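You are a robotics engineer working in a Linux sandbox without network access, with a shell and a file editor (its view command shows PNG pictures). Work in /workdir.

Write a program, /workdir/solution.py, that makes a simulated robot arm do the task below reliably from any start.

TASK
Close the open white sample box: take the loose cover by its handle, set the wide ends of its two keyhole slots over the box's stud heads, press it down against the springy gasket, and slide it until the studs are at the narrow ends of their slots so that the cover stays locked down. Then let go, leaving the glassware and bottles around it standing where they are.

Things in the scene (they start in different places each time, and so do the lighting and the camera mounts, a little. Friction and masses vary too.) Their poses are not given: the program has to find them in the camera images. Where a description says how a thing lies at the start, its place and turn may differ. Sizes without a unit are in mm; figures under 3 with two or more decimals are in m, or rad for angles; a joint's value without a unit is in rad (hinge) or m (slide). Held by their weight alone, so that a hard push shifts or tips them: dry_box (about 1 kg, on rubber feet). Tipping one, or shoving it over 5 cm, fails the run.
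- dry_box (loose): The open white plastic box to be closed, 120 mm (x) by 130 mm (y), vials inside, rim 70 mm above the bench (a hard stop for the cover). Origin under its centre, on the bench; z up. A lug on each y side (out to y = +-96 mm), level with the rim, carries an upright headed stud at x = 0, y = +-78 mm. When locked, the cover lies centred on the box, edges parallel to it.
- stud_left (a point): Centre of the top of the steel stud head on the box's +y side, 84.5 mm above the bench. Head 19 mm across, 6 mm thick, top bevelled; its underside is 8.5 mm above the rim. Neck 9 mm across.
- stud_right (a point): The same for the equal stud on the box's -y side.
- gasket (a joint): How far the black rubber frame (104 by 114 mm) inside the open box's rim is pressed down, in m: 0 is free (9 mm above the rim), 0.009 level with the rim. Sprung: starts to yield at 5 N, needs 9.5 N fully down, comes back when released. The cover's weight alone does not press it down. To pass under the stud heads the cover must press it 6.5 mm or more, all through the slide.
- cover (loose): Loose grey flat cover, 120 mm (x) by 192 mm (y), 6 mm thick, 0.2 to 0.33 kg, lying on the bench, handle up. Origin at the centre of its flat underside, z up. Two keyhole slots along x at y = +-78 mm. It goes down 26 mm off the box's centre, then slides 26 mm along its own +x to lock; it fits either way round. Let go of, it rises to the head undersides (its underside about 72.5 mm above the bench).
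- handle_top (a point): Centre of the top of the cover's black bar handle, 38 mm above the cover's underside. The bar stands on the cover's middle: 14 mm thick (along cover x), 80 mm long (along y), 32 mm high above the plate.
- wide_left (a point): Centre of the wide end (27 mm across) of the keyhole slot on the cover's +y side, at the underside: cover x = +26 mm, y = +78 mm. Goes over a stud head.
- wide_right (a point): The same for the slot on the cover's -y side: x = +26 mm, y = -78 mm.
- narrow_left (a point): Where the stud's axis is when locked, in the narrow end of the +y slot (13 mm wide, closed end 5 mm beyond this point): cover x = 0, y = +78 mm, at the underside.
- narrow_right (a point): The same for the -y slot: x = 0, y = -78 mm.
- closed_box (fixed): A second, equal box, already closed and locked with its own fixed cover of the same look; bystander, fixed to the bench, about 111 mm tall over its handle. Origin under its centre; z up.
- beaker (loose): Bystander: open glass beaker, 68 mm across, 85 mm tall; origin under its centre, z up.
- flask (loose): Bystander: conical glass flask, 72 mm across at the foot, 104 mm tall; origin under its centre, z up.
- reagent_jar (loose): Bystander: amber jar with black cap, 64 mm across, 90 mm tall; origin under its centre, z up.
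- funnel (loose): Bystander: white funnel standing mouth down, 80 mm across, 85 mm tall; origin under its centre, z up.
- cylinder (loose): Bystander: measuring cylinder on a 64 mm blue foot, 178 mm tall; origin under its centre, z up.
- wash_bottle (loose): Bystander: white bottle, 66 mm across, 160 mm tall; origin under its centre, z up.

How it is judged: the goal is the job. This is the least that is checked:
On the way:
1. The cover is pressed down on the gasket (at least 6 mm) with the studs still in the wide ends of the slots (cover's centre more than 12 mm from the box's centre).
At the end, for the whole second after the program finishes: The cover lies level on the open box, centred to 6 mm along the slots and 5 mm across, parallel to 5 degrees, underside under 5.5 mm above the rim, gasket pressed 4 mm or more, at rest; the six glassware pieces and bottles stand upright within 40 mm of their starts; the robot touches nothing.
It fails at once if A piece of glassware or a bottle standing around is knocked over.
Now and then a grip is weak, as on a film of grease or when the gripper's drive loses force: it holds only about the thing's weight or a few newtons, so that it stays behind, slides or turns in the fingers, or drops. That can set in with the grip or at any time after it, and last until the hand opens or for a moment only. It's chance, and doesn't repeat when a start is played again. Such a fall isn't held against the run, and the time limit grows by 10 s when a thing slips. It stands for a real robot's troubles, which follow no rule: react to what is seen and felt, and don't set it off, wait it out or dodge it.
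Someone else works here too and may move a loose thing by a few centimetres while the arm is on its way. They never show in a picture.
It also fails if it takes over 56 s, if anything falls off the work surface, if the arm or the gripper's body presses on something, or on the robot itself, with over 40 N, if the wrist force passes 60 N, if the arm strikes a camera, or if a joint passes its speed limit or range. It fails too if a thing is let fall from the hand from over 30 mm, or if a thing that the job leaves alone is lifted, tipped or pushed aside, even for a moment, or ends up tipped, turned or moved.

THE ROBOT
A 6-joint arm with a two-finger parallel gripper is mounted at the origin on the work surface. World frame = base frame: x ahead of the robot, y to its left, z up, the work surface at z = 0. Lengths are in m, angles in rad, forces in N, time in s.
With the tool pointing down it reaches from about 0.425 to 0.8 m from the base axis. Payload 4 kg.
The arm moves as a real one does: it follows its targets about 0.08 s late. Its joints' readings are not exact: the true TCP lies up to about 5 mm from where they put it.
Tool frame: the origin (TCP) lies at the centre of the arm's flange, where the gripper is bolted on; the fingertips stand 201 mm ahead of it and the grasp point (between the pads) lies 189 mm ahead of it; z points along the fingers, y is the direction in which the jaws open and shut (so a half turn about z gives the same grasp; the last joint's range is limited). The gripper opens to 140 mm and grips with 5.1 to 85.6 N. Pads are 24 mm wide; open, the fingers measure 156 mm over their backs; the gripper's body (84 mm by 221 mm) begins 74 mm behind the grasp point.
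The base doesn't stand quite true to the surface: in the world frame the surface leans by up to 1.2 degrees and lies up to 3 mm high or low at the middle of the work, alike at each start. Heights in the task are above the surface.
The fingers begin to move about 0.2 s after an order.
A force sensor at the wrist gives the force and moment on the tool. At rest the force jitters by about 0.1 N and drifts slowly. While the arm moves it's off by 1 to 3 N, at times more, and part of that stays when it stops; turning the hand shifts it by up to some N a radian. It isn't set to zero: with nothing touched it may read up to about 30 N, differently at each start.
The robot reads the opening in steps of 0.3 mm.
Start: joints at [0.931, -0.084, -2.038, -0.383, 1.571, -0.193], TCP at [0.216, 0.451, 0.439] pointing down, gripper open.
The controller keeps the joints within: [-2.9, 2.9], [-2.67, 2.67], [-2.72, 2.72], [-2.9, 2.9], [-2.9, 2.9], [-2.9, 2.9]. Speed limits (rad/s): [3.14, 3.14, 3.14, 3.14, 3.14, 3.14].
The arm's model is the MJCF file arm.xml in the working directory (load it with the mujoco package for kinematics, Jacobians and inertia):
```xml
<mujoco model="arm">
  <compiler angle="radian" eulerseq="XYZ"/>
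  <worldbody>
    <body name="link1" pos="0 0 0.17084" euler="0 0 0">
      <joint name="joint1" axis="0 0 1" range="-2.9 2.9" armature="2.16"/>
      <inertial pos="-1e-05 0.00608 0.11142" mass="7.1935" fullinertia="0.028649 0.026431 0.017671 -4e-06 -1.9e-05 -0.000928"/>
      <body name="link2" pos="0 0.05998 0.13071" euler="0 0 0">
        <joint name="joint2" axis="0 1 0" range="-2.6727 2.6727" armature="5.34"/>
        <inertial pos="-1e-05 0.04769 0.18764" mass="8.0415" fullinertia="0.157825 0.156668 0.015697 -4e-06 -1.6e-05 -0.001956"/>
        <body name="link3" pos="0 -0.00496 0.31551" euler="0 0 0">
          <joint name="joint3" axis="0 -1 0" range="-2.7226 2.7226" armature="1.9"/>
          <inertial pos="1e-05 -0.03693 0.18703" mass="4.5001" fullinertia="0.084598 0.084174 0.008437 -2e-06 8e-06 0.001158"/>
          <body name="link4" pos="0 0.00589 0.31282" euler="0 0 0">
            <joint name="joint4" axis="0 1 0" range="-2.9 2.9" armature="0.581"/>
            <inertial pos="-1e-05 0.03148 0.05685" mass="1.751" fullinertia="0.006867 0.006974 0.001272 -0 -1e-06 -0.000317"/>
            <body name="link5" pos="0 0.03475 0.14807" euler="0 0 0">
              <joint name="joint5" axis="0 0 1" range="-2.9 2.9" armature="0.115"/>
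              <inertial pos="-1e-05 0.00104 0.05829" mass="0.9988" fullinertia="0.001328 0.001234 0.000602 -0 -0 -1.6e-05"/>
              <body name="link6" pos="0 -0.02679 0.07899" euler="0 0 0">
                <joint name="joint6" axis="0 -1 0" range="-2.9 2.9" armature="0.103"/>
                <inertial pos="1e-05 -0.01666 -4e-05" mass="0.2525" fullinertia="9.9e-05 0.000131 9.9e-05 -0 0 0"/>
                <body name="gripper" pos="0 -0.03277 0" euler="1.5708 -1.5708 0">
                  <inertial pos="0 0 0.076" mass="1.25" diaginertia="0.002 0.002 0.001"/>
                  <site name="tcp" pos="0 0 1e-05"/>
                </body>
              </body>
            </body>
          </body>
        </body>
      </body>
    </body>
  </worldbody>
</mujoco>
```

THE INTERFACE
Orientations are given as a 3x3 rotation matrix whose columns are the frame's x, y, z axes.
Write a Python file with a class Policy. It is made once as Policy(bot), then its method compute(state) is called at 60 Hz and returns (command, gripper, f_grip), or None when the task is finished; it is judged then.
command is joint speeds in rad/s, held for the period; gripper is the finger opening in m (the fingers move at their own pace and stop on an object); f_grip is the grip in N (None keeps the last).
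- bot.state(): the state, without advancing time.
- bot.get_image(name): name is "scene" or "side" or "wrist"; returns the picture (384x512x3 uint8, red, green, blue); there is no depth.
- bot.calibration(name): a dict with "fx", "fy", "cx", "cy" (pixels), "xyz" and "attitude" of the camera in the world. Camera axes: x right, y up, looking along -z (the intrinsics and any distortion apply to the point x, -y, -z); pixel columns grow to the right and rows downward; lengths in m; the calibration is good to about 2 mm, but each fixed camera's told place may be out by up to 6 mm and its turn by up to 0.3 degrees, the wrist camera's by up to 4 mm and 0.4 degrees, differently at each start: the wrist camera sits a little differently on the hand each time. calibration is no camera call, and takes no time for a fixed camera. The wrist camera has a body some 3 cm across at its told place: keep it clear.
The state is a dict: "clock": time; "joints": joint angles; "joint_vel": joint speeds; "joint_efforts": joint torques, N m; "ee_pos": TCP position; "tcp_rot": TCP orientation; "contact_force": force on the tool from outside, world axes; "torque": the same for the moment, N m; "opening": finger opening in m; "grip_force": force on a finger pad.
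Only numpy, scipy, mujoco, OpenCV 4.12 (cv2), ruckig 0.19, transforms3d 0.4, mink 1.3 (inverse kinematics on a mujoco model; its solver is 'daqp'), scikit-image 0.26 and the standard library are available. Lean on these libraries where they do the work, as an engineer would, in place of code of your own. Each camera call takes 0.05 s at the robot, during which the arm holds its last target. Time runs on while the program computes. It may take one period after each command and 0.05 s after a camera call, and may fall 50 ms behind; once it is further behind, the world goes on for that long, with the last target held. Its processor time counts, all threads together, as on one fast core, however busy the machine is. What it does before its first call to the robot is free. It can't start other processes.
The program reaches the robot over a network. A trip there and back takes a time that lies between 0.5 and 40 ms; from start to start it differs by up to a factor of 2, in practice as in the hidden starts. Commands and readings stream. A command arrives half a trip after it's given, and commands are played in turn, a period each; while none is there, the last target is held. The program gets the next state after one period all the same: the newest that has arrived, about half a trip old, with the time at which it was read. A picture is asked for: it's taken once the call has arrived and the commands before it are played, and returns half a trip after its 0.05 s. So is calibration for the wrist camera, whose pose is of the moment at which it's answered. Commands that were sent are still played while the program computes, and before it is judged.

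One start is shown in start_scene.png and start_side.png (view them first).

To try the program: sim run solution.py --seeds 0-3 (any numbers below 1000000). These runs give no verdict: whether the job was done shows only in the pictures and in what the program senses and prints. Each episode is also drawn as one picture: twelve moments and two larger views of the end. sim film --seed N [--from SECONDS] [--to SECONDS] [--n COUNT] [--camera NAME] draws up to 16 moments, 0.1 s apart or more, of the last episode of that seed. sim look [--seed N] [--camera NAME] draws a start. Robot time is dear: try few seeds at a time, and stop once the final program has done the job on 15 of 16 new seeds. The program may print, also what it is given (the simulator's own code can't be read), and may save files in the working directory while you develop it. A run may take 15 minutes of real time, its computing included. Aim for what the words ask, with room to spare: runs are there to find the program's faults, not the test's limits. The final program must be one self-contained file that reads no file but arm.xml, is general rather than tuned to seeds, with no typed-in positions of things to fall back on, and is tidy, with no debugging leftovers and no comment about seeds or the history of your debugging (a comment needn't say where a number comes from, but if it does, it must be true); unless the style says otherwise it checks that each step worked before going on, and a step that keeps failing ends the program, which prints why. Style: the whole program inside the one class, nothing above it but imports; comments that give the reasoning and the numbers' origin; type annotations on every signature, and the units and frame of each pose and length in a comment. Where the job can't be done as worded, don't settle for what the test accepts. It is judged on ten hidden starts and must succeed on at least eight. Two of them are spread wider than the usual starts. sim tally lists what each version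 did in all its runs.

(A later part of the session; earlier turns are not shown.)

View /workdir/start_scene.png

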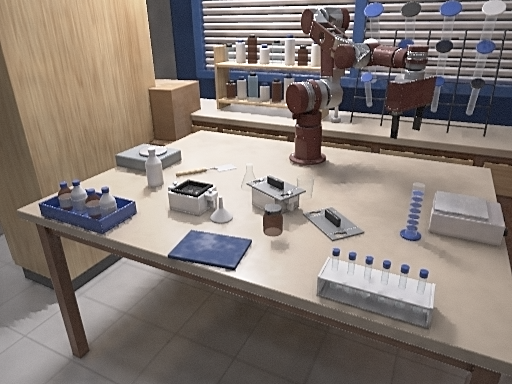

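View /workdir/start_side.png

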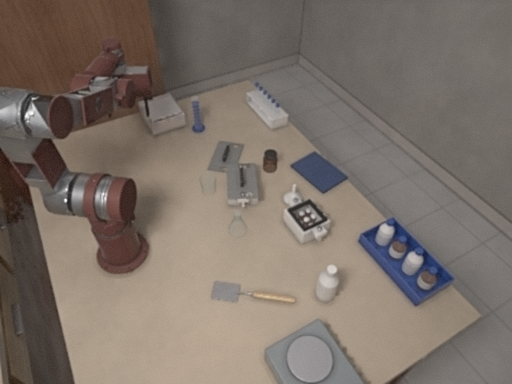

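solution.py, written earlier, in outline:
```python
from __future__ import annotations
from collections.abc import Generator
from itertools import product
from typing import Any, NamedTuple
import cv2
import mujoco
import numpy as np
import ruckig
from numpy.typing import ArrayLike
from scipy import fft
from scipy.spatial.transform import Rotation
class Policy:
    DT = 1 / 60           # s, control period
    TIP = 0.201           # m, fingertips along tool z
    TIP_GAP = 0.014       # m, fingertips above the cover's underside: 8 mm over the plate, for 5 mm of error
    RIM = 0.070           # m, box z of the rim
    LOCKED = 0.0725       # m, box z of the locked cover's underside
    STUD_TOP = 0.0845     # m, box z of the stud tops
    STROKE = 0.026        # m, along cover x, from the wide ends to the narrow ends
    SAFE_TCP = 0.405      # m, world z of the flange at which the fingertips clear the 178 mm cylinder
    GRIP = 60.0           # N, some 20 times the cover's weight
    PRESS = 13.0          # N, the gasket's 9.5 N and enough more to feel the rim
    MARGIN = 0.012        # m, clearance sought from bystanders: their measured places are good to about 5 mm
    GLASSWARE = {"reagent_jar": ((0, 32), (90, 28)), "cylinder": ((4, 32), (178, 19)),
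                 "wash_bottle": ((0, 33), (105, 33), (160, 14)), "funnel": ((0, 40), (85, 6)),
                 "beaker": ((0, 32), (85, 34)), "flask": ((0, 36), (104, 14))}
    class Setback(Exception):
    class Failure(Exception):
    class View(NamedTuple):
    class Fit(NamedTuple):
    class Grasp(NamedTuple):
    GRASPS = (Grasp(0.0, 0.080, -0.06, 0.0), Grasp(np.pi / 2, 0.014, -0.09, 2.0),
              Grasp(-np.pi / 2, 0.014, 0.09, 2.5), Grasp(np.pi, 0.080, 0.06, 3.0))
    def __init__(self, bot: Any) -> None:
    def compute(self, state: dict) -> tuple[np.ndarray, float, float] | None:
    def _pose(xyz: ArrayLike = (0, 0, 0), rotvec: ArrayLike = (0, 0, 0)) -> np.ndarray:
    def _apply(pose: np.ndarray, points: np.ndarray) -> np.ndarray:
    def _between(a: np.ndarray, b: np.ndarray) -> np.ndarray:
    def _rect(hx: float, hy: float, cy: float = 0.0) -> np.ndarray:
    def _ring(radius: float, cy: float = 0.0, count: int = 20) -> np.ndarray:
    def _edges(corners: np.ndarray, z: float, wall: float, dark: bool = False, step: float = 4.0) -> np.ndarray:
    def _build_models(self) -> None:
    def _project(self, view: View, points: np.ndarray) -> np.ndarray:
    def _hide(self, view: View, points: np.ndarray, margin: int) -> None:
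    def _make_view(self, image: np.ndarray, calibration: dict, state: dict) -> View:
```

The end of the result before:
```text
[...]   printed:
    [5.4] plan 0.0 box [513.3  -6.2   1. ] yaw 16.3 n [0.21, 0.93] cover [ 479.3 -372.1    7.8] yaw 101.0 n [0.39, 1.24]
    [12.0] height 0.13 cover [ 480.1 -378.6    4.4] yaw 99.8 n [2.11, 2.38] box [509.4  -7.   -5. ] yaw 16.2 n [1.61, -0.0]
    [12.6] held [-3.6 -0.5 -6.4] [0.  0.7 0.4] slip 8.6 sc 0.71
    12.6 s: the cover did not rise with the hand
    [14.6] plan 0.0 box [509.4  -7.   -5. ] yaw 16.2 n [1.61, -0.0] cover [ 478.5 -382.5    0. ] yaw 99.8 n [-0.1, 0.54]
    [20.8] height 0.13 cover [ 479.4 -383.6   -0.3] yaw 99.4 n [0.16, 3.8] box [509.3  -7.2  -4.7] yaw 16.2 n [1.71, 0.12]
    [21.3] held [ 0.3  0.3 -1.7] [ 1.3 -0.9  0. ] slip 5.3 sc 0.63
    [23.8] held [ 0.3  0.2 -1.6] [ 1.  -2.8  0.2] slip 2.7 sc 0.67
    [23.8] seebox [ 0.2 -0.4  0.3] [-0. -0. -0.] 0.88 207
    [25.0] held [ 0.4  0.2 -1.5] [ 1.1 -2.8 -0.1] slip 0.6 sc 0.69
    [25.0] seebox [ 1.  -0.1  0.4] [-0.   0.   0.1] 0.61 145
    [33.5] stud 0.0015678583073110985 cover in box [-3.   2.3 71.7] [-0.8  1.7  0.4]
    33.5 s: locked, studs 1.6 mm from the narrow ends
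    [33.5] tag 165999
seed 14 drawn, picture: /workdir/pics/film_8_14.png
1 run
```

```bash
cd /workdir; cat > dev/show.py <<'E'
import sys;sys.path.insert(0,'.')
from solution import *
import pickle
np.set_printoptions(precision=1,suppress=True,linewidth=170)
p=Policy.__new__(Policy);p._build_models()
D=pickle.load(open(f'dev/data/r_{sys.argv[1]}.pkl','rb'))
if sys.argv[2]=='i':
    ims=[]
    for ph,im,c,st,box,cov,ih in D['shots'][int(sys.argv[3]):]:
        o=im[:310,:,::-1].copy(); v=p._make_view(im,c,st)
        if ph=='_survey':
            for u in p._project(v,D['by']): cv2.circle(o,tuple(np.round(u).astype(int).tolist()),0,(0,255,0))
        cv2.putText(o,f"{ph} {st['clock']:.1f}",(5,300),0,.5,(0,255,255)); ims.append(o)
    ims=ims[:15]
    while len(ims)%3: ims.append(0*o)
    cv2.imwrite('dev/a.png',np.vstack([np.hstack(ims[i:i+3]) for i in range(0,len(ims),3)]))
else:
    t0,t1,k=map(float,sys.argv[3:6])
    for ph,st,pl,w,sp,rd in D['log'][::int(k)]:
        if t0<=st['clock']<=t1: print(f"{st['clock']:.2f} {ph:8s}",'at',pl*1e3,np.degrees(rd[3:]),'set',sp[:3]*1e3,'F',w[0],'M',((w[1]+np.cross([0,0,.212],w[0]))*100).round(),'op %.1f gf %.0f'%(st['opening']*1e3,st['grip_force']))
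E
python dev/show.py 165999 i 0; python dev/show.py 165999 l 20.2 21.4 4;python dev/show.py 165999 l 25 33 5
```

View /workdir/dev/a.png

```text
20.22 _pick    at [-134.2 -355.7    4.9] [-4.   3.1 83.4] set [-133.9 -356.7    0.4] F [-0.  -0.7  1. ] M [20. -3. -0.] op 109.9 gf 0
20.28 _pick    at [-134.2 -356.     0.9] [-4.   3.1 83.4] set [-133.9 -356.9   -2.8] F [ 0.4  0.2 -0.1] M [ 4.  7. -0.] op 109.9 gf 0
20.35 _pick    at [-134.3 -356.    -3. ] [-3.9  3.1 83.4] set [-133.9 -357.1   -3.4] F [ 0.1 -0.2 -0.8] M [10. -3.  0.] op 109.9 gf 0
20.42 _pick    at [-134.8 -355.5   -5.5] [-3.8  3.1 83.4] set [-133.9 -357.1   -3.4] F [-0.3  0.7 -0.9] M [-6. -6. -1.] op 109.9 gf 0
20.48 _pick    at [-134.5 -356.1   -4.9] [-3.9  3.1 83.4] set [-133.9 -357.1   -3.4] F [-0.4  0.6 -0.4] M [ -6. -11.  -0.] op 109.9 gf 0
20.55 _pick    at [-134.1 -356.7   -4.2] [-4.   3.1 83.4] set [-133.9 -357.1   -3.4] F [0.3 0.1 0.5] M [ 2.  2. -0.] op 109.9 gf 0
20.62 _pick    at [-134.3 -356.6   -4.3] [-4.   3.1 83.4] set [-133.9 -357.1   -3.4] F [-0.1  0.3  0.2] M [ 2. -2. -1.] op 107.3 gf 0
20.68 _pick    at [-134.1 -356.7   -4. ] [-4.   3.1 83.4] set [-133.9 -357.1   -3.4] F [0.5 0.2 0.4] M [ 2.  8. -1.] op 96.1 gf 0
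20.75 _pick    at [-133.9 -356.7   -3.9] [-4.1  3.1 83.4] set [-133.9 -357.1   -3.4] F [1.6 1.3 0.8] M [-7.  7.  0.] op 82.4 gf 0
20.82 _carry   at [-134.1 -352.9    2.7] [-3.6  2.5 83. ] set [-134.  -353.2    3.7] F [-0.4  0.8  0.5] M [ -9. -27.  -1.] op 79.5 gf 60
20.88 _carry   at [-134.2 -352.8    2.8] [-3.5  2.5 83. ] set [-134.1 -353.2    7.3] F [ 0.5 -0.1 -1.4] M [ 1. -3. -2.] op 79.5 gf 60
20.95 _carry   at [-135.  -351.7    3.7] [-3.3  2.5 83.1] set [-134.2 -353.2   12.1] F [ 0.4  0.6 -4.2] M [ 1.  6. -0.] op 79.5 gf 60
21.02 _carry   at [-135.1 -351.5    8.3] [-3.3  2.5 83.1] set [-134.3 -353.1   14.9] F [-0.4  1.6 -4. ] M [-16.  -5.  -0.] op 79.8 gf 37
21.08 _carry   at [-134.1 -353.5   14.8] [-3.7  2.6 83.1] set [-134.3 -353.1   15.1] F [ 0.8  0.3 -0.5] M [-1. 10.  1.] op 79.8 gf 36
21.15 _carry   at [-133.9 -354.4   17.2] [-3.9  2.6 83. ] set [-134.3 -353.1   15.1] F [-0.1 -0.4 -0.1] M [ 8. -7. -0.] op 79.8 gf 36
21.22 _carry   at [-134.6 -352.8   15.3] [-3.6  2.5 83. ] set [-134.3 -353.1   15.1] F [-0.7  1.3 -3.1] M [-10. -16.  -0.] op 79.8 gf 36
21.39 _carry   at [-135.2 -352.    12.4] [-1.7  2.7 83. ] set [-134.7 -352.6   13. ] F [ 0.3 -0.7  0.6] M [7. 4. 0.] op 79.8 gf 36
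25.01 _press   at [-26.2   0.2  92.3] [ 0.1  0.1 -0.2] set [-25.9  -0.   92.5] F [ 0.   0.4 -0.2] M [-6.  2. -0.] op 79.8 gf 36
25.09 _press   at [-26.1   0.1  92.4] [ 0.1  0.1 -0.2] set [-26.   -0.   90.2] F [-0.2  0.3 -0.7] M [-3.  1. -1.] op 79.8 gf 36
25.18 _press   at [-24.6  -0.6  92.3] [-0.1 -0.2 -0.1] set [-26.   -0.   87.6] F [ 0.9 -0.1  1.4] M [ 2. 13.  0.] op 79.8 gf 36
25.26 _press   at [-26.   -0.1  88.1] [-0.  -0.  -0.1] set [-26.   -0.   87.5] F [ 0.4  0.5 -2.1] M [-9. 10.  0.] op 79.8 gf 36
25.34 _press   at [-27.    0.7  86.4] [ 0.1  0.2 -0. ] set [-26.   -0.   87.5] F [-0.4 -0.  -1.3] M [ 7. -2. -0.] op 79.8 gf 36
25.43 _press   at [-26.1   0.1  87.3] [ 0.  0. -0.] set [-26.   -0.   87.5] F [ 0.  -0.5  0.1] M [ 7. -3.  0.] op 79.8 gf 36
25.51 _press   at [-26.6   0.4  86.8] [ 0.   0.1 -0. ] set [-26.   -0.   87.5] F [-0.7  0.4 -1.1] M [ -3. -11.  -0.] op 79.8 gf 36
25.59 _press   at [-26.2   0.1  87.3] [0. 0. 0.] set [-26.   -0.   87.5] F [-0.2 -0.3 -0.2] M [ 6. -5. -0.] op 79.8 gf 36
25.68 _press   at [-26.3   0.2  87.1] [0. 0. 0.] set [-26.   -0.   87.5] F [-0.6  0.  -0.6] M [  1. -11.  -0.] op 79.8 gf 36
25.76 _press   at [-26.    0.   87.4] [-0. -0.  0.] set [-26.   -0.   86.5] F [ 0.1 -0.   0.3] M [-1. -3. -0.] op 79.8 gf 36
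25.84 _press   at [-25.7  -0.1  87.2] [-0. -0.  0.] set [-26.   -0.   85.5] F [-0.2  0.4  0.2] M [-7. -8.  0.] op 79.8 gf 36
25.93 _press   at [-25.3  -0.4  86.6] [-0.1 -0.1  0. ] set [-26.   -0.   84.5] F [0.4 0.1 0.2] M [-3.  5.  0.] op 79.8 gf 36
26.01 _press   at [-25.5  -0.2  85.2] [-0.  -0.1  0. ] set [-26.   -0.   83.5] F [-0.   0.2  0.1] M [-3. -3.  0.] op 79.8 gf 36
26.09 _press   at [-25.7  -0.1  83.9] [-0. -0.  0.] set [-26.   -0.   82.5] F [ 0.  -0.4  0.1] M [ 8. -2.  1.] op 79.8 gf 36
26.18 _press   at [-25.7  -0.1  82.9] [-0. -0.  0.] set [-26.   -0.   81.5] F [0.2 0.1 0.2] M [-1.  2.  1.] op 79.8 gf 36
26.26 _press   at [-25.8  -0.   81.8] [-0. -0.  0.] set [-26.   -0.   80.5] F [0.7 0.2 0.4] M [-2. 12. -0.] op 79.8 gf 36
26.34 _press   at [-25.8  -0.   80.8] [-0. -0.  0.] set [-26.   -0.   79.5] F [ 0.5 -0.3  0.4] M [ 8. 10.  0.] op 79.8 gf 36
26.43 _press   at [-25.6  -0.   80. ] [-0. -0.  0.] set [-26.   -0.   78.5] F [-0.5  0.4  2.8] M [15. 16.  4.] op 79.8 gf 36
26.51 _press   at [-25.2  -0.2  79.5] [-0.  -0.1  0. ] set [-26.   -0.   77.5] F [-1.5  0.1  4.6] M [29.  2.  3.] op 79.8 gf 36
26.59 _press   at [-25.1  -0.3  78.6] [-0.1 -0.1  0. ] set [-26.   -0.   76.5] F [-0.5  0.4  5.6] M [20. 20.  2.] op 79.8 gf 36
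26.68 _press   at [-25.1  -0.3  77.5] [-0.1 -0.1  0. ] set [-26.   -0.   75.5] F [-0.5 -0.1  5.3] M [28. 15.  1.] op 79.8 gf 36
26.76 _press   at [-25.1  -0.3  76.5] [-0.1 -0.1  0. ] set [-26.   -0.   74.5] F [-0.2 -0.5  5.8] M [30.  2.  7.] op 79.8 gf 36
26.84 _press   at [-25.   -0.3  75.5] [-0.1 -0.1  0. ] set [-26.   -0.   73.5] F [-0.  -0.7  5.7] M [29. -2.  7.] op 79.8 gf 36
26.93 _press   at [-25.3  -0.3  74.3] [-0.1 -0.1  0. ] set [-26.   -0.   72.5] F [ 0.1 -0.9  6.1] M [30. -1.  6.] op 79.8 gf 36
27.01 _press   at [-25.5  -0.3  73.1] [-0.  -0.1  0. ] set [-26.  -0.  72.] F [ 0.2 -0.8  5.8] M [23. -1.  6.] op 79.8 gf 36
27.09 _press   at [-25.8  -0.3  72.3] [-0. -0.  0.] set [-26.   -0.   71.6] F [ 0.5 -1.3  5.7] M [29.  9.  6.] op 79.8 gf 36
27.18 _press   at [-25.8  -0.3  71.9] [-0. -0.  0.] set [-26.   -0.   71.1] F [ 0.5 -1.3  5.9] M [29. 10.  6.] op 79.8 gf 36
27.26 _press   at [-25.8  -0.3  71.5] [-0. -0.  0.] set [-26.   -0.   70.7] F [ 0.5 -1.4  6. ] M [30. 10.  6.] op 79.8 gf 36
27.34 _press   at [-25.8  -0.3  71.1] [-0. -0.  0.] set [-26.   -0.   70.3] F [ 1.  -1.5  5.9] M [30. 21.  6.] op 79.8 gf 36
27.43 _press   at [-25.9  -0.3  70.6] [-0. -0.  0.] set [-26.   -0.   69.9] F [ 0.7 -1.2  5.9] M [22. 14.  6.] op 79.8 gf 36
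27.51 _press   at [-25.9  -0.3  70.2] [-0. -0.  0.] set [-26.   -0.   69.5] F [ 0.7 -1.4  5.9] M [25. 15.  7.] op 79.8 gf 36
27.59 _press   at [-25.9  -0.3  69.7] [-0. -0.  0.] set [-26.   -0.   69.1] F [ 1.1 -1.6  6. ] M [26. 22.  6.] op 79.8 gf 36
27.68 _press   at [-26.   -0.3  69.3] [-0.  0.  0.] set [-26.   -0.   68.6] F [ 0.6 -1.6  6.2] M [26. 13.  7.] op 79.8 gf 36
27.76 _press   at [-26.   -0.3  68.9] [-0.  0.  0.] set [-26.   -0.   68.2] F [ 0.  -1.5  6.2] M [20.  1.  7.] op 79.8 gf 36
27.84 _press   at [-26.   -0.3  68.5] [-0.  0.  0.] set [-26.   -0.   67.8] F [-0.1 -1.6  6. ] M [19.  1.  7.] op 79.8 gf 36
27.93 _press   at [-25.9  -0.3  68. ] [-0. -0.  0.] set [-26.   -0.   67.4] F [-0.1 -1.9  6.2] M [25.  5.  8.] op 79.8 gf 36
28.01 _press   at [-25.9  -0.3  67.6] [-0. -0.  0.] set [-26.  -0.  67.] F [-0.1 -1.9  6.2] M [25.  7.  8.] op 79.8 gf 36
28.09 _press   at [-25.9  -0.3  67.2] [-0. -0. -0.] set [-26.   -0.   66.6] F [-0.3 -2.3  6.4] M [32.  5.  7.] op 79.8 gf 36
28.18 _press   at [-25.9  -0.3  66.8] [-0. -0. -0.] set [-26.   -0.   66.1] F [-0.3 -1.9  6.6] M [22.  9.  8.] op 79.8 gf 36
28.26 _press   at [-25.9  -0.3  66.4] [-0. -0. -0.] set [-26.   -0.   65.7] F [-0.2 -1.9  7.1] M [22. 12.  7.] op 79.8 gf 36
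28.34 _press   at [-25.9  -0.3  66. ] [-0. -0. -0.] set [-26.   -0.   65.3] F [-0.7 -2.   7.6] M [24.  3.  8.] op 79.8 gf 36
28.43 _press   at [-25.8  -0.3  65.6] [-0. -0. -0.] set [-26.   -0.   64.9] F [-0.8 -2.4  7.3] M [31.  2.  8.] op 79.8 gf 36
28.51 _press   at [-25.8  -0.3  65.2] [-0. -0. -0.] set [-26.   -0.   64.5] F [-0.4 -2.4  7.5] M [30. 11.  8.] op 79.8 gf 36
28.59 _press   at [-25.8  -0.3  64.8] [-0. -0. -0.] set [-26.   -0.   64.1] F [-0.6 -2.5  7.6] M [33.  8.  8.] op 79.8 gf 36
28.68 _press   at [-25.8  -0.3  64.4] [-0. -0. -0.] set [-26.   -0.   63.6] F [-0.9 -2.2  8. ] M [28.  4.  9.] op 79.8 gf 36
28.76 _press   at [-25.8  -0.3  64. ] [-0. -0. -0.] set [-26.   -0.   63.2] F [-0.7 -2.3  8. ] M [31. 12.  8.] op 79.8 gf 36
28.84 _press   at [-25.8  -0.4  63.6] [-0. -0. -0.] set [-26.   -0.   62.8] F [-0.8 -2.5  8.3] M [36. 13.  8.] op 79.8 gf 36
28.93 _press   at [-25.8  -0.3  63.2] [-0. -0. -0.] set [-26.   -0.   62.4] F [-1.  -2.4  8.2] M [36. 10.  8.] op 79.8 gf 36
29.01 _press   at [-25.7  -0.4  62.8] [-0. -0. -0.] set [-26.  -0.  62.] F [-1.2 -2.5  8.4] M [40.  9.  8.] op 79.8 gf 36
29.09 _press   at [-25.7  -0.4  62.4] [-0. -0. -0.] set [-26.   -0.   61.6] F [-1.5 -2.2  8.8] M [37.  6.  9.] op 79.8 gf 36
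29.18 _press   at [-25.7  -0.4  62. ] [-0. -0. -0.] set [-26.   -0.   61.1] F [-1.5 -2.5  9.3] M [45.  9.  8.] op 79.8 gf 36
29.26 _press   at [-25.5  -0.4  61.8] [-0.  -0.1 -0. ] set [-26.   -0.   60.7] F [-2.7 -2.3 11.3] M [62.  8.  6.] op 79.8 gf 36
29.34 _press   at [-25.2  -0.4  61.7] [-0.  -0.1 -0. ] set [-26.   -0.   60.3] F [-3.  -1.8 12.6] M [68. 11.  6.] op 79.8 gf 36
29.43 _slide   at [-24.8  -0.4  61.6] [-0.  -0.2 -0. ] set [-25.2  -0.   60.1] F [-2.9 -1.9 13.5] M [81. 11.  7.] op 79.8 gf 36
29.51 _slide   at [-24.3  -0.4  61.4] [ 0.  -0.2 -0. ] set [-24.   -0.   60.2] F [-3.5 -1.5 15.9] M [89.  5.  7.] op 79.8 gf 36
29.59 _slide   at [-23.   -0.4  61.5] [-0.  -0.3 -0. ] set [-22.7  -0.   60.3] F [-3.2 -1.2 14.7] M [82.  6.  7.] op 79.8 gf 36
29.68 _slide   at [-21.8  -0.4  61.5] [ 0.  -0.3 -0. ] set [-21.5  -0.   60.4] F [-2.8 -0.8 14.5] M [72. 14.  7.] op 79.8 gf 36
29.76 _slide   at [-20.6  -0.4  61.5] [ 0.  -0.2 -0. ] set [-20.2  -0.   60.4] F [-4.4 -0.9 15.5] M [89. 15. 15.] op 79.8 gf 64
29.84 _slide   at [-19.6  -0.4  61.5] [ 0.  -0.2  0. ] set [-19.   -0.   60.6] F [-7.3 -0.7 18.2] M [113.  16.  26.] op 79.8 gf 65
29.93 _slide   at [-18.6  -0.4  61.5] [ 0.  -0.2  0. ] set [-17.7  -0.   60.8] F [-7.6 -0.6 17.4] M [105.   5.  25.] op 79.8 gf 65
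30.01 _slide   at [-17.5  -0.3  61.5] [ 0.  -0.1  0. ] set [-16.5  -0.   61. ] F [-7.4 -0.2 15.9] M [90.  3. 23.] op 79.8 gf 65
30.09 _slide   at [-16.4  -0.2  61.5] [ 0.  -0.1  0. ] set [-15.2  -0.   61.1] F [-7.3 -0.  15.6] M [82.  3. 22.] op 79.8 gf 65
30.18 _slide   at [-15.3  -0.2  61.6] [ 0.  -0.1  0. ] set [-14.   -0.   61.2] F [-7.2 -0.6 15.7] M [96.  3. 21.] op 79.8 gf 65
30.26 _slide   at [-14.1  -0.2  61.6] [ 0.  -0.1  0. ] set [-12.7  -0.   61.3] F [-7.3 -0.4 15. ] M [89. -2. 21.] op 79.8 gf 65
30.34 _slide   at [-12.9  -0.1  61.6] [ 0.  -0.1  0. ] set [-11.5  -0.   61.4] F [-7.1  0.2 15. ] M [74.  2. 21.] op 79.8 gf 65
30.43 _slide   at [-11.7  -0.1  61.6] [ 0.  -0.1  0. ] set [-10.2  -0.   61.5] F [-7.3 -0.5 15.2] M [85. -4. 20.] op 79.8 gf 65
30.51 _slide   at [-10.5  -0.1  61.6] [ 0.  -0.1  0. ] set [-9.  -0.  61.6] F [-6.7 -0.5 14.6] M [82.  2. 18.] op 79.8 gf 65
30.59 _slide   at [-9.3 -0.1 61.6] [ 0. -0. -0.] set [-7.7 -0.  61.6] F [-6.5 -0.9 14.4] M [89.  2. 17.] op 79.8 gf 65
30.68 _slide   at [-8.1 -0.  61.6] [ 0. -0. -0.] set [-6.5 -0.  61.7] F [-6.3 -0.6 13.7] M [82.  6. 16.] op 79.8 gf 65
30.76 _slide   at [-6.9 -0.  61.7] [ 0. -0. -0.] set [-5.2 -0.  61.7] F [-6.  -0.5 13.7] M [77. 13. 16.] op 79.8 gf 65
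30.84 _slide   at [-5.7 -0.  61.7] [ 0. -0.  0.] set [-4.  -0.  61.8] F [-6.9 -0.3 14.2] M [73. -4. 17.] op 79.8 gf 65
30.93 _slide   at [-4.4 -0.  61.7] [ 0. -0.  0.] set [-2.7 -0.  61.8] F [-6.3 -0.2 14.1] M [71.  8. 17.] op 79.8 gf 65
31.01 _slide   at [-3.2 -0.  61.7] [ 0. -0.  0.] set [-2.2 -0.  61.9] F [-6.6 -0.1 14.4] M [65. -1. 17.] op 79.8 gf 65
31.09 _slide   at [-2.6 -0.  61.7] [ 0. -0.  0.] set [-1.7 -0.  61.9] F [-6.7 -0.5 14. ] M [74. -4. 17.] op 79.8 gf 65
31.18 _slide   at [-2.2 -0.  61.7] [ 0. -0.  0.] set [-1.3 -0.  61.9] F [-6.8 -0.3 14. ] M [68. -6. 18.] op 79.8 gf 65
31.26 _slide   at [-1.8 -0.  61.7] [ 0. -0.  0.] set [-0.9 -0.  62. ] F [-6.6  0.  13.5] M [59. -4. 17.] op 79.8 gf 65
31.34 _slide   at [-1.5 -0.  61.7] [ 0. -0. -0.] set [-0.5 -0.  62. ] F [-6.7 -0.5 13.1] M [68. -6. 17.] op 79.8 gf 65
31.43 _slide   at [-1.  -0.  61.7] [ 0. -0. -0.] set [-0.1 -0.  62. ] F [-6.4 -0.1 13.2] M [61. -1. 17.] op 79.8 gf 65
31.51 _slide   at [-0.6 -0.  61.7] [ 0. -0.  0.] set [ 0.3 -0.  62. ] F [-6.6 -0.2 13.7] M [63. -3. 17.] op 79.8 gf 65
31.59 _slide   at [-0.2 -0.  61.7] [0. 0. 0.] set [ 0.8 -0.  62. ] F [-6.5 -0.  13.4] M [58. -2. 17.] op 79.8 gf 65
31.68 _slide   at [ 0.2 -0.  61.7] [0. 0. 0.] set [ 1.2 -0.  62. ] F [-6.4 -0.2 13.2] M [62.  0. 17.] op 79.8 gf 65
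31.76 _slide   at [ 0.6 -0.  61.8] [ 0.  0. -0.] set [ 1.6 -0.  62. ] F [-6.4 -0.3 13.3] M [63. -1. 17.] op 79.8 gf 65
31.84 _let_go  at [ 1.  -0.  61.8] [ 0.  0. -0.] set [ 1.9 -0.  62. ] F [-6.2  0.1 13.1] M [53.  3. 17.] op 79.8 gf 65
31.93 _let_go  at [ 1.4 -0.  61.8] [ 0.  0. -0.] set [ 1.9 -0.  62. ] F [-6.1 -0.3 13.1] M [61.  3. 17.] op 79.8 gf 65
32.01 _let_go  at [ 1.4 -0.  61.8] [0. 0. 0.] set [ 1.9 -0.  62. ] F [-6.3 -0.3 13.2] M [61.  1. 17.] op 79.8 gf 65
32.09 _let_go  at [ 1.3 -1.  62. ] [-0.1  0.  -0. ] set [ 1.9 -0.  62. ] F [-1.8 -5.2 10.8] M [13.  5.  8.] op 82.1 gf 5
32.17 _let_go  at [ 1.7 -2.6 62.8] [-0.3 -0.  -0.2] set [ 1.9  0.  62.1] F [ 0.1 -7.   9.2] M [33.  7.  4.] op 96.7 gf 3
32.26 _let_go  at [ 1.8 -2.4 62.8] [-0.3 -0.  -0.1] set [ 2.   0.  64.1] F [-0.2 -6.7  8.5] M [27. -4.  1.] op 103.3 gf 3
32.34 _let_go  at [ 1.3 -1.7 63.3] [-0.1  0.1 -0.2] set [ 2.5  0.2 73.7] F [ 2.6 -5.   6.8] M [12. 10. -8.] op 104.5 gf 3
32.42 _let_go  at [-1.2  2.  68. ] [ 0.4  0.6 -0.1] set [ 3.2  0.5 89.3] F [-0.2  1.7  0. ] M [-34.   2.   1.] op 104.8 gf 0
32.51 _let_go  at [-0.7  2.7 82.5] [ 0.4  0.6 -0. ] set [  3.9   0.8 103.9] F [-1.5  0.7  1.9] M [-16. -28.   0.] op 104.8 gf 0
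32.59 _take_stock at [  2.8   1.9 100.6] [ 0.2  0.2 -0. ] set [  4.3   0.9 111.1] F [1.  0.7 4.2] M [-17.  20.   1.] op 104.8 gf 0
32.67 _take_stock at [  4.5   1.4 110.5] [ 0.1 -0.1  0. ] set [  3.1   1.3 111.9] F [0.4 0.8 4.8] M [-20.   5.   1.] op 104.8 gf 0
32.76 _take_stock at [  2.9   2.3 110.9] [ 0.2 -0.2  0. ] set [ -3.5   3.6 112.9] F [1.5 1.  2.3] M [-24.  17.   1.] op 104.8 gf 0
32.84 _take_stock at [ -5.    4.9 109.5] [ 0.5 -0.5 -0. ] set [-13.7   6.9 121.1] F [ 1.9 -0.4 -1.2] M [ 2. 33.  1.] op 109.6 gf 0
32.92 _take_stock at [-16.9   9.2 114.5] [ 0.7 -0.9  0. ] set [-24.4  10.4 137.5] F [ 1.6  0.  -1.4] M [ 0. 39.  0.] op 125.4 gf 0
```

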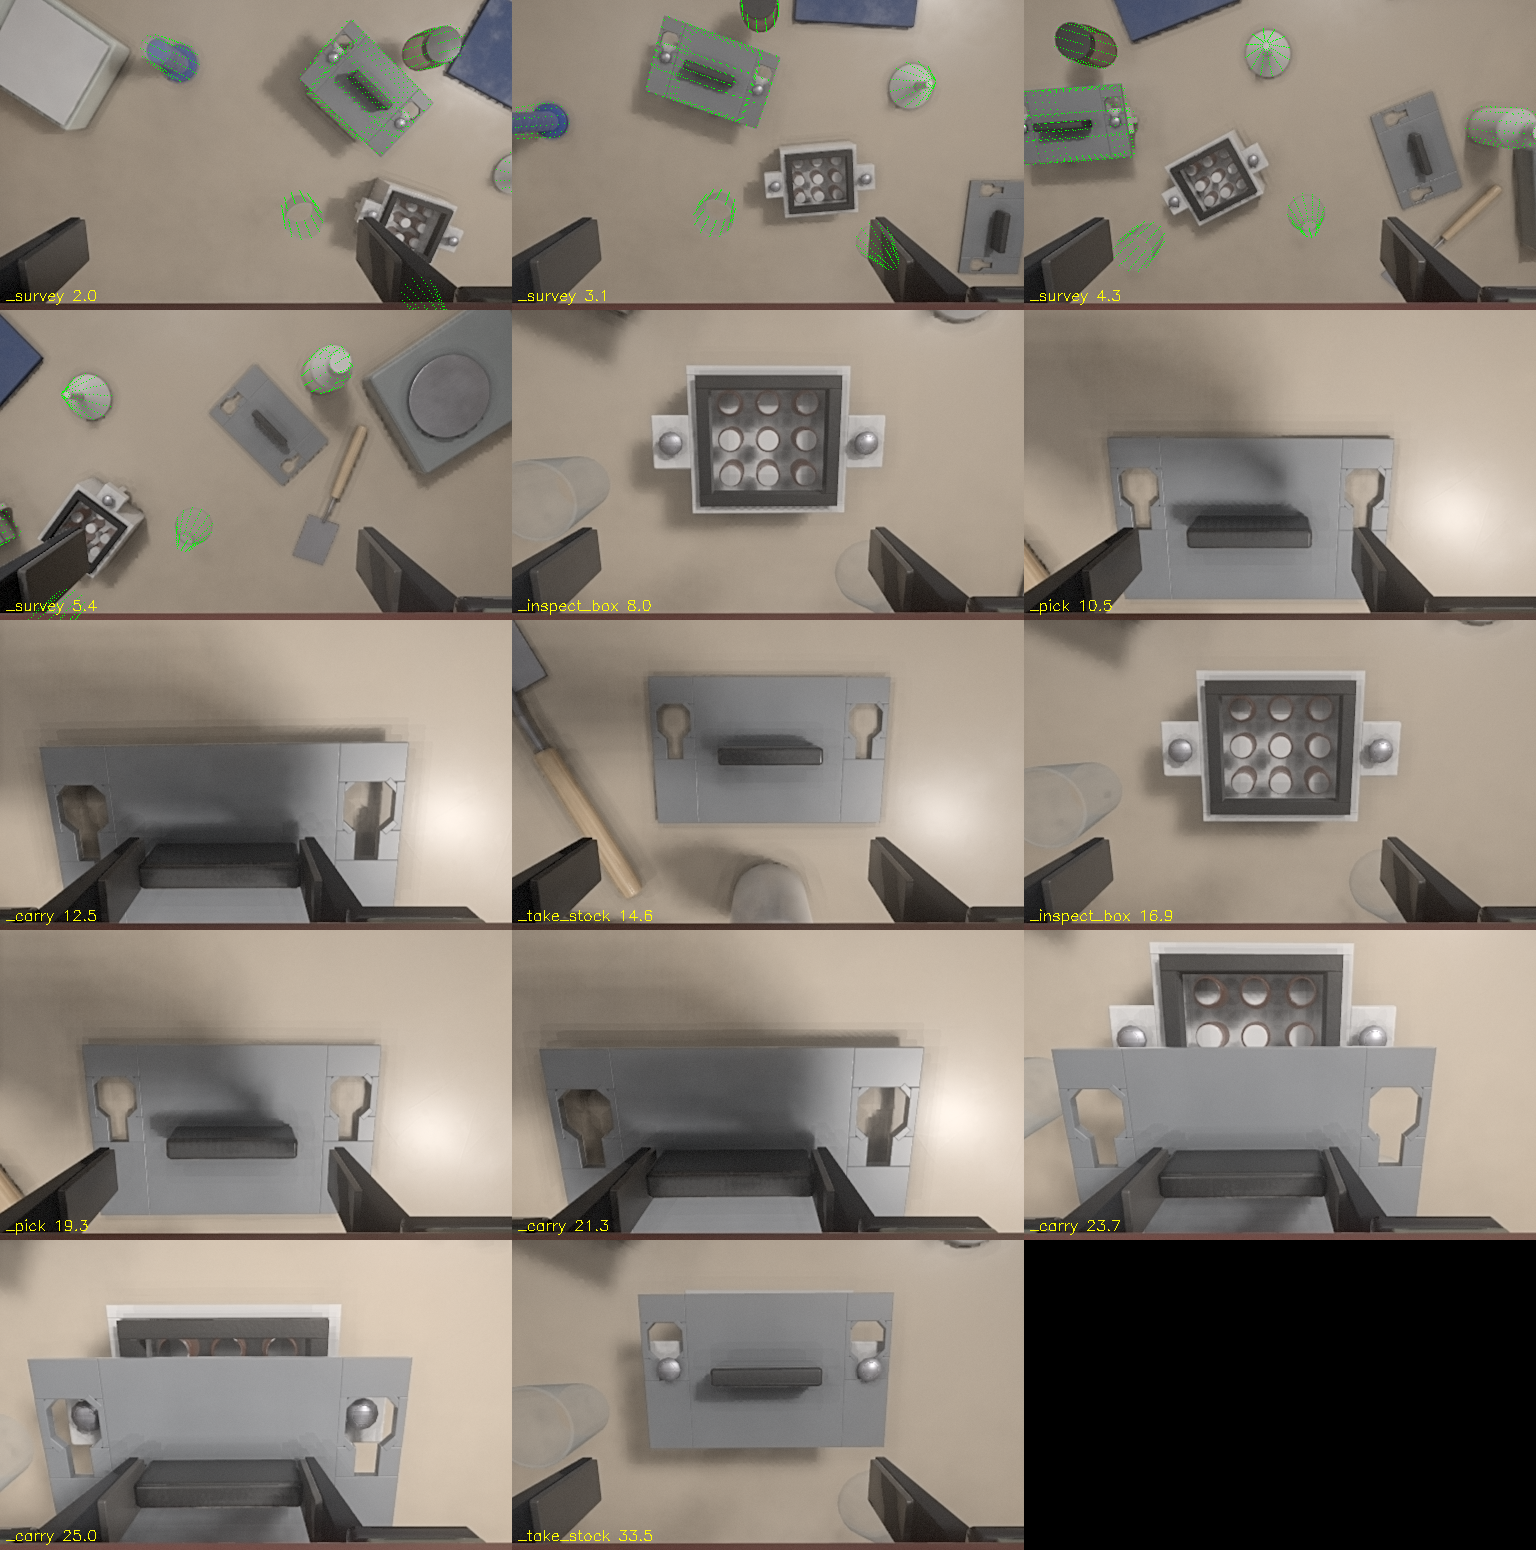

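```bash
cd /workdir; python dev/show.py 165999 l 11.6 13.6 4; cat > dev/ov.py <<'E'
import sys;sys.path.insert(0,'.')
from solution import *
import pickle
np.set_printoptions(precision=2,suppress=True,linewidth=170)
p=Policy.__new__(Policy);p._build_models()
D=pickle.load(open(f'dev/data/r_{sys.argv[1]}.pkl','rb'));outs=[]
for k in map(int,sys.argv[2:]):
    ph,im,c,st,box,cov,ih=D['shots'][k]; v=p._make_view(im,c,st); e=p.cover_edges
    g=v.tool@ih if ph=='_carry' else cov
    f=p._fit([v],e,g,(.02,.02,.02,.05,.05,.1),(10,8,6,4,3,2,2)); T=f.pose; print(ph,f.score,T[:3,3]*1e3,np.degrees(T[:2,2]))
    o=cv2.resize(im[40:300,:,::-1],None,fx=3.5,fy=3.5,interpolation=cv2.INTER_CUBIC)
    for row in e:
        off,J,w=p._measure(v,row[None],T,3)
        if not len(off): continue
        s=p._apply(np.linalg.inv(T),v.eye)-row[:3]; P=row[:3]-np.array([0,0,row[5]])*(s[:2]@row[3:5]>0)
        u=(p._project(v,p._apply(T,P))-(0,40)+.5)*3.5-.5
        cv2.circle(o,tuple(np.round(u).astype(int).tolist()),2,(0,255,0) if abs(off[0])<.5 else (0,255,255) if abs(off[0])<1 else (0,0,255),-1)
    outs.append(o[:,:1600])
cv2.imwrite('dev/a.png',np.vstack(outs))
E
python dev/ov.py 165999 9 11
```

View /workdir/dev/a.png

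```text
11.62 _pick    at [-128.4 -339.8  221.6] [133.9 119.4  -3.5] set [-128.  -340.5  223.4] F [ 1.   0.4 -0.3] M [-7. 16. -0.] op 109.9 gf 0
11.69 _pick    at [-128.5 -339.9  221.2] [133.9 119.4  -3.5] set [-128.  -340.5  223.4] F [-0.   0.1  0. ] M [ 1. -2.  0.] op 109.9 gf 0
11.76 _pick    at [-128.2 -340.3  222.4] [133.7 119.3  -3.5] set [-128.  -340.5  223.4] F [ 0.5 -0.5  1.3] M [ 7.  4. -0.] op 109.9 gf 0
11.82 _pick    at [-128.2 -340.4  222.3] [133.7 119.3  -3.5] set [-128.  -340.5  223.4] F [ 0.2 -0.1  0.3] M [2. 1. 0.] op 109.1 gf 0
11.89 _pick    at [-128.2 -340.3  222.4] [133.7 119.3  -3.5] set [-128.  -340.5  223.4] F [0.3 0.3 0.3] M [-6.  1. -1.] op 99.3 gf 0
11.96 _pick    at [-128.2 -340.4  222.7] [133.7 119.3  -3.6] set [-128.  -340.5  223.4] F [0.3 0.1 0.5] M [-1.  0. -0.] op 85.8 gf 0
12.03 _carry   at [-132.4 -348.6    8.6] [-0.9  2.5 83.5] set [-131.8 -348.8    9.5] F [-0.  -0.3 -0.3] M [ 5.  9. -2.] op 79.5 gf 60
12.09 _carry   at [-132.3 -348.5    8.6] [-0.9  2.5 83.5] set [-131.9 -348.8   12.2] F [ 0.1 -0.5 -0.6] M [4. 4. 4.] op 79.5 gf 60
12.16 _carry   at [-132.9 -347.6    9.1] [-0.7  2.5 83.5] set [-132.  -348.8   17.1] F [-0.1  0.3 -3.2] M [-3. -7.  1.] op 79.5 gf 60
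12.22 _carry   at [-133.1 -347.1   12.9] [-0.6  2.4 83.5] set [-132.1 -348.7   20.6] F [ 0.5  1.8 -3.8] M [-27.   7.   0.] op 79.5 gf 60
12.29 _carry   at [-132.2 -348.7   19.5] [-1.   2.5 83.5] set [-132.1 -348.7   21.2] F [ 1.2  0.  -0.2] M [ 2. 17.  0.] op 79.5 gf 60
12.36 _carry   at [-131.8 -350.1   23.1] [-1.3  2.6 83.5] set [-132.1 -348.7   21.2] F [ 0.6 -0.6  1. ] M [4. 3. 0.] op 79.5 gf 60
12.43 _carry   at [-132.3 -348.7   21.6] [-1.   2.5 83.5] set [-132.1 -348.7   21.2] F [ 0.8  0.1 -3. ] M [ 4. 12. -1.] op 79.5 gf 60
12.55 _let_go  at [-132.9 -351.9   14.1] [-1.4  3.1 83.8] set [-132.6 -352.4   14.3] F [ 1.4 -0.6  1.1] M [ 5. 10.  1.] op 79.8 gf 19
12.62 _let_go  at [-133.1 -351.6   13.7] [-1.3  3.1 83.8] set [-132.6 -352.4   14.3] F [ 0.3 -0.3  1. ] M [ 2. -1.  0.] op 79.5 gf 60
12.68 _let_go  at [-133.1 -351.5   13.5] [-1.3  3.1 83.8] set [-132.6 -352.4   14.3] F [ 0.7 -0.7  1.1] M [8. 9. 0.] op 79.5 gf 60
12.75 _let_go  at [-133.2 -351.7   13.5] [-1.3  3.1 83.8] set [-132.6 -352.4   12.3] F [-0.1  0.2 -0.1] M [-2.  0. -1.] op 79.5 gf 60
12.82 _let_go  at [-132.8 -352.    12.8] [-1.4  3.1 83.8] set [-132.6 -352.4   10.3] F [ 0.6 -0.1  0.8] M [1. 9. 0.] op 79.5 gf 60
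12.88 _let_go  at [-133.1 -351.6   10.2] [-1.3  3.1 83.8] set [-132.6 -352.4    8.3] F [ 0.8  0.6 -0.4] M [-12.  15.  -1.] op 79.5 gf 60
12.95 _let_go  at [-133.3 -351.2    7.5] [-1.2  3.1 83.8] set [-132.6 -352.4    6.3] F [-0.6  0.4  0.1] M [ -5. -12.  -0.] op 79.5 gf 60
13.02 _let_go  at [-132.6 -352.1    6.7] [-1.4  3.1 83.8] set [-132.6 -352.4    5.8] F [-0.8  1.4  2.8] M [-27. -33.   4.] op 79.5 gf 60
13.08 _let_go  at [-132.2 -352.9    6.4] [-1.6  3.1 83.8] set [-132.6 -352.4    5.8] F [-1.5  2.1  6.6] M [-24. -64.  11.] op 79.5 gf 60
13.15 _let_go  at [-132.2 -352.9    6.5] [-1.6  3.1 83.8] set [-132.6 -352.4    5.8] F [-1.4  1.6  6.5] M [-28. -56.   6.] op 79.5 gf 60
13.22 _let_go  at [-132.3 -353.     6.4] [-1.6  3.1 83.8] set [-132.6 -352.4    5.8] F [1.1 0.5 3.8] M [-13.   9.  -3.] op 80.4 gf 0
13.28 _let_go  at [-133.1 -352.     5. ] [-1.3  3.2 83.8] set [-132.6 -352.4    5.8] F [-0.9  0.5  1.4] M [ -9. -14.  -1.] op 90.1 gf 0
13.35 _let_go  at [-133.1 -351.8    4.9] [-1.3  3.1 83.8] set [-132.6 -352.4    6.1] F [-0.3  0.2  1.7] M [-5. -8. -1.] op 100.5 gf 0
13.42 _let_go  at [-133.1 -352.     5.1] [-1.3  3.1 83.8] set [-132.6 -352.3    9. ] F [-0.4 -0.1  2.3] M [ -3. -10.  -0.] op 103.6 gf 0
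13.48 _let_go  at [-133.8 -350.7    4.9] [-1.   3.1 83.8] set [-132.4 -351.9   17.5] F [-0.4 -0.   0. ] M [-2. -9. -1.] op 104.2 gf 0
13.55 _let_go  at [-134.9 -349.1    9.4] [-0.7  3.  83.8] set [-132.1 -351.5   29.8] F [ 0.4 -0.2 -1.6] M [ 8.  9. -1.] op 104.5 gf 0
_pick 0.5136612021857924 [ 480.38 -382.58   -1.67] [3.08 2.34]
_carry 0.6089385474860335 [454.51 -23.7  126.62] [ 0.43 -0.07]
```

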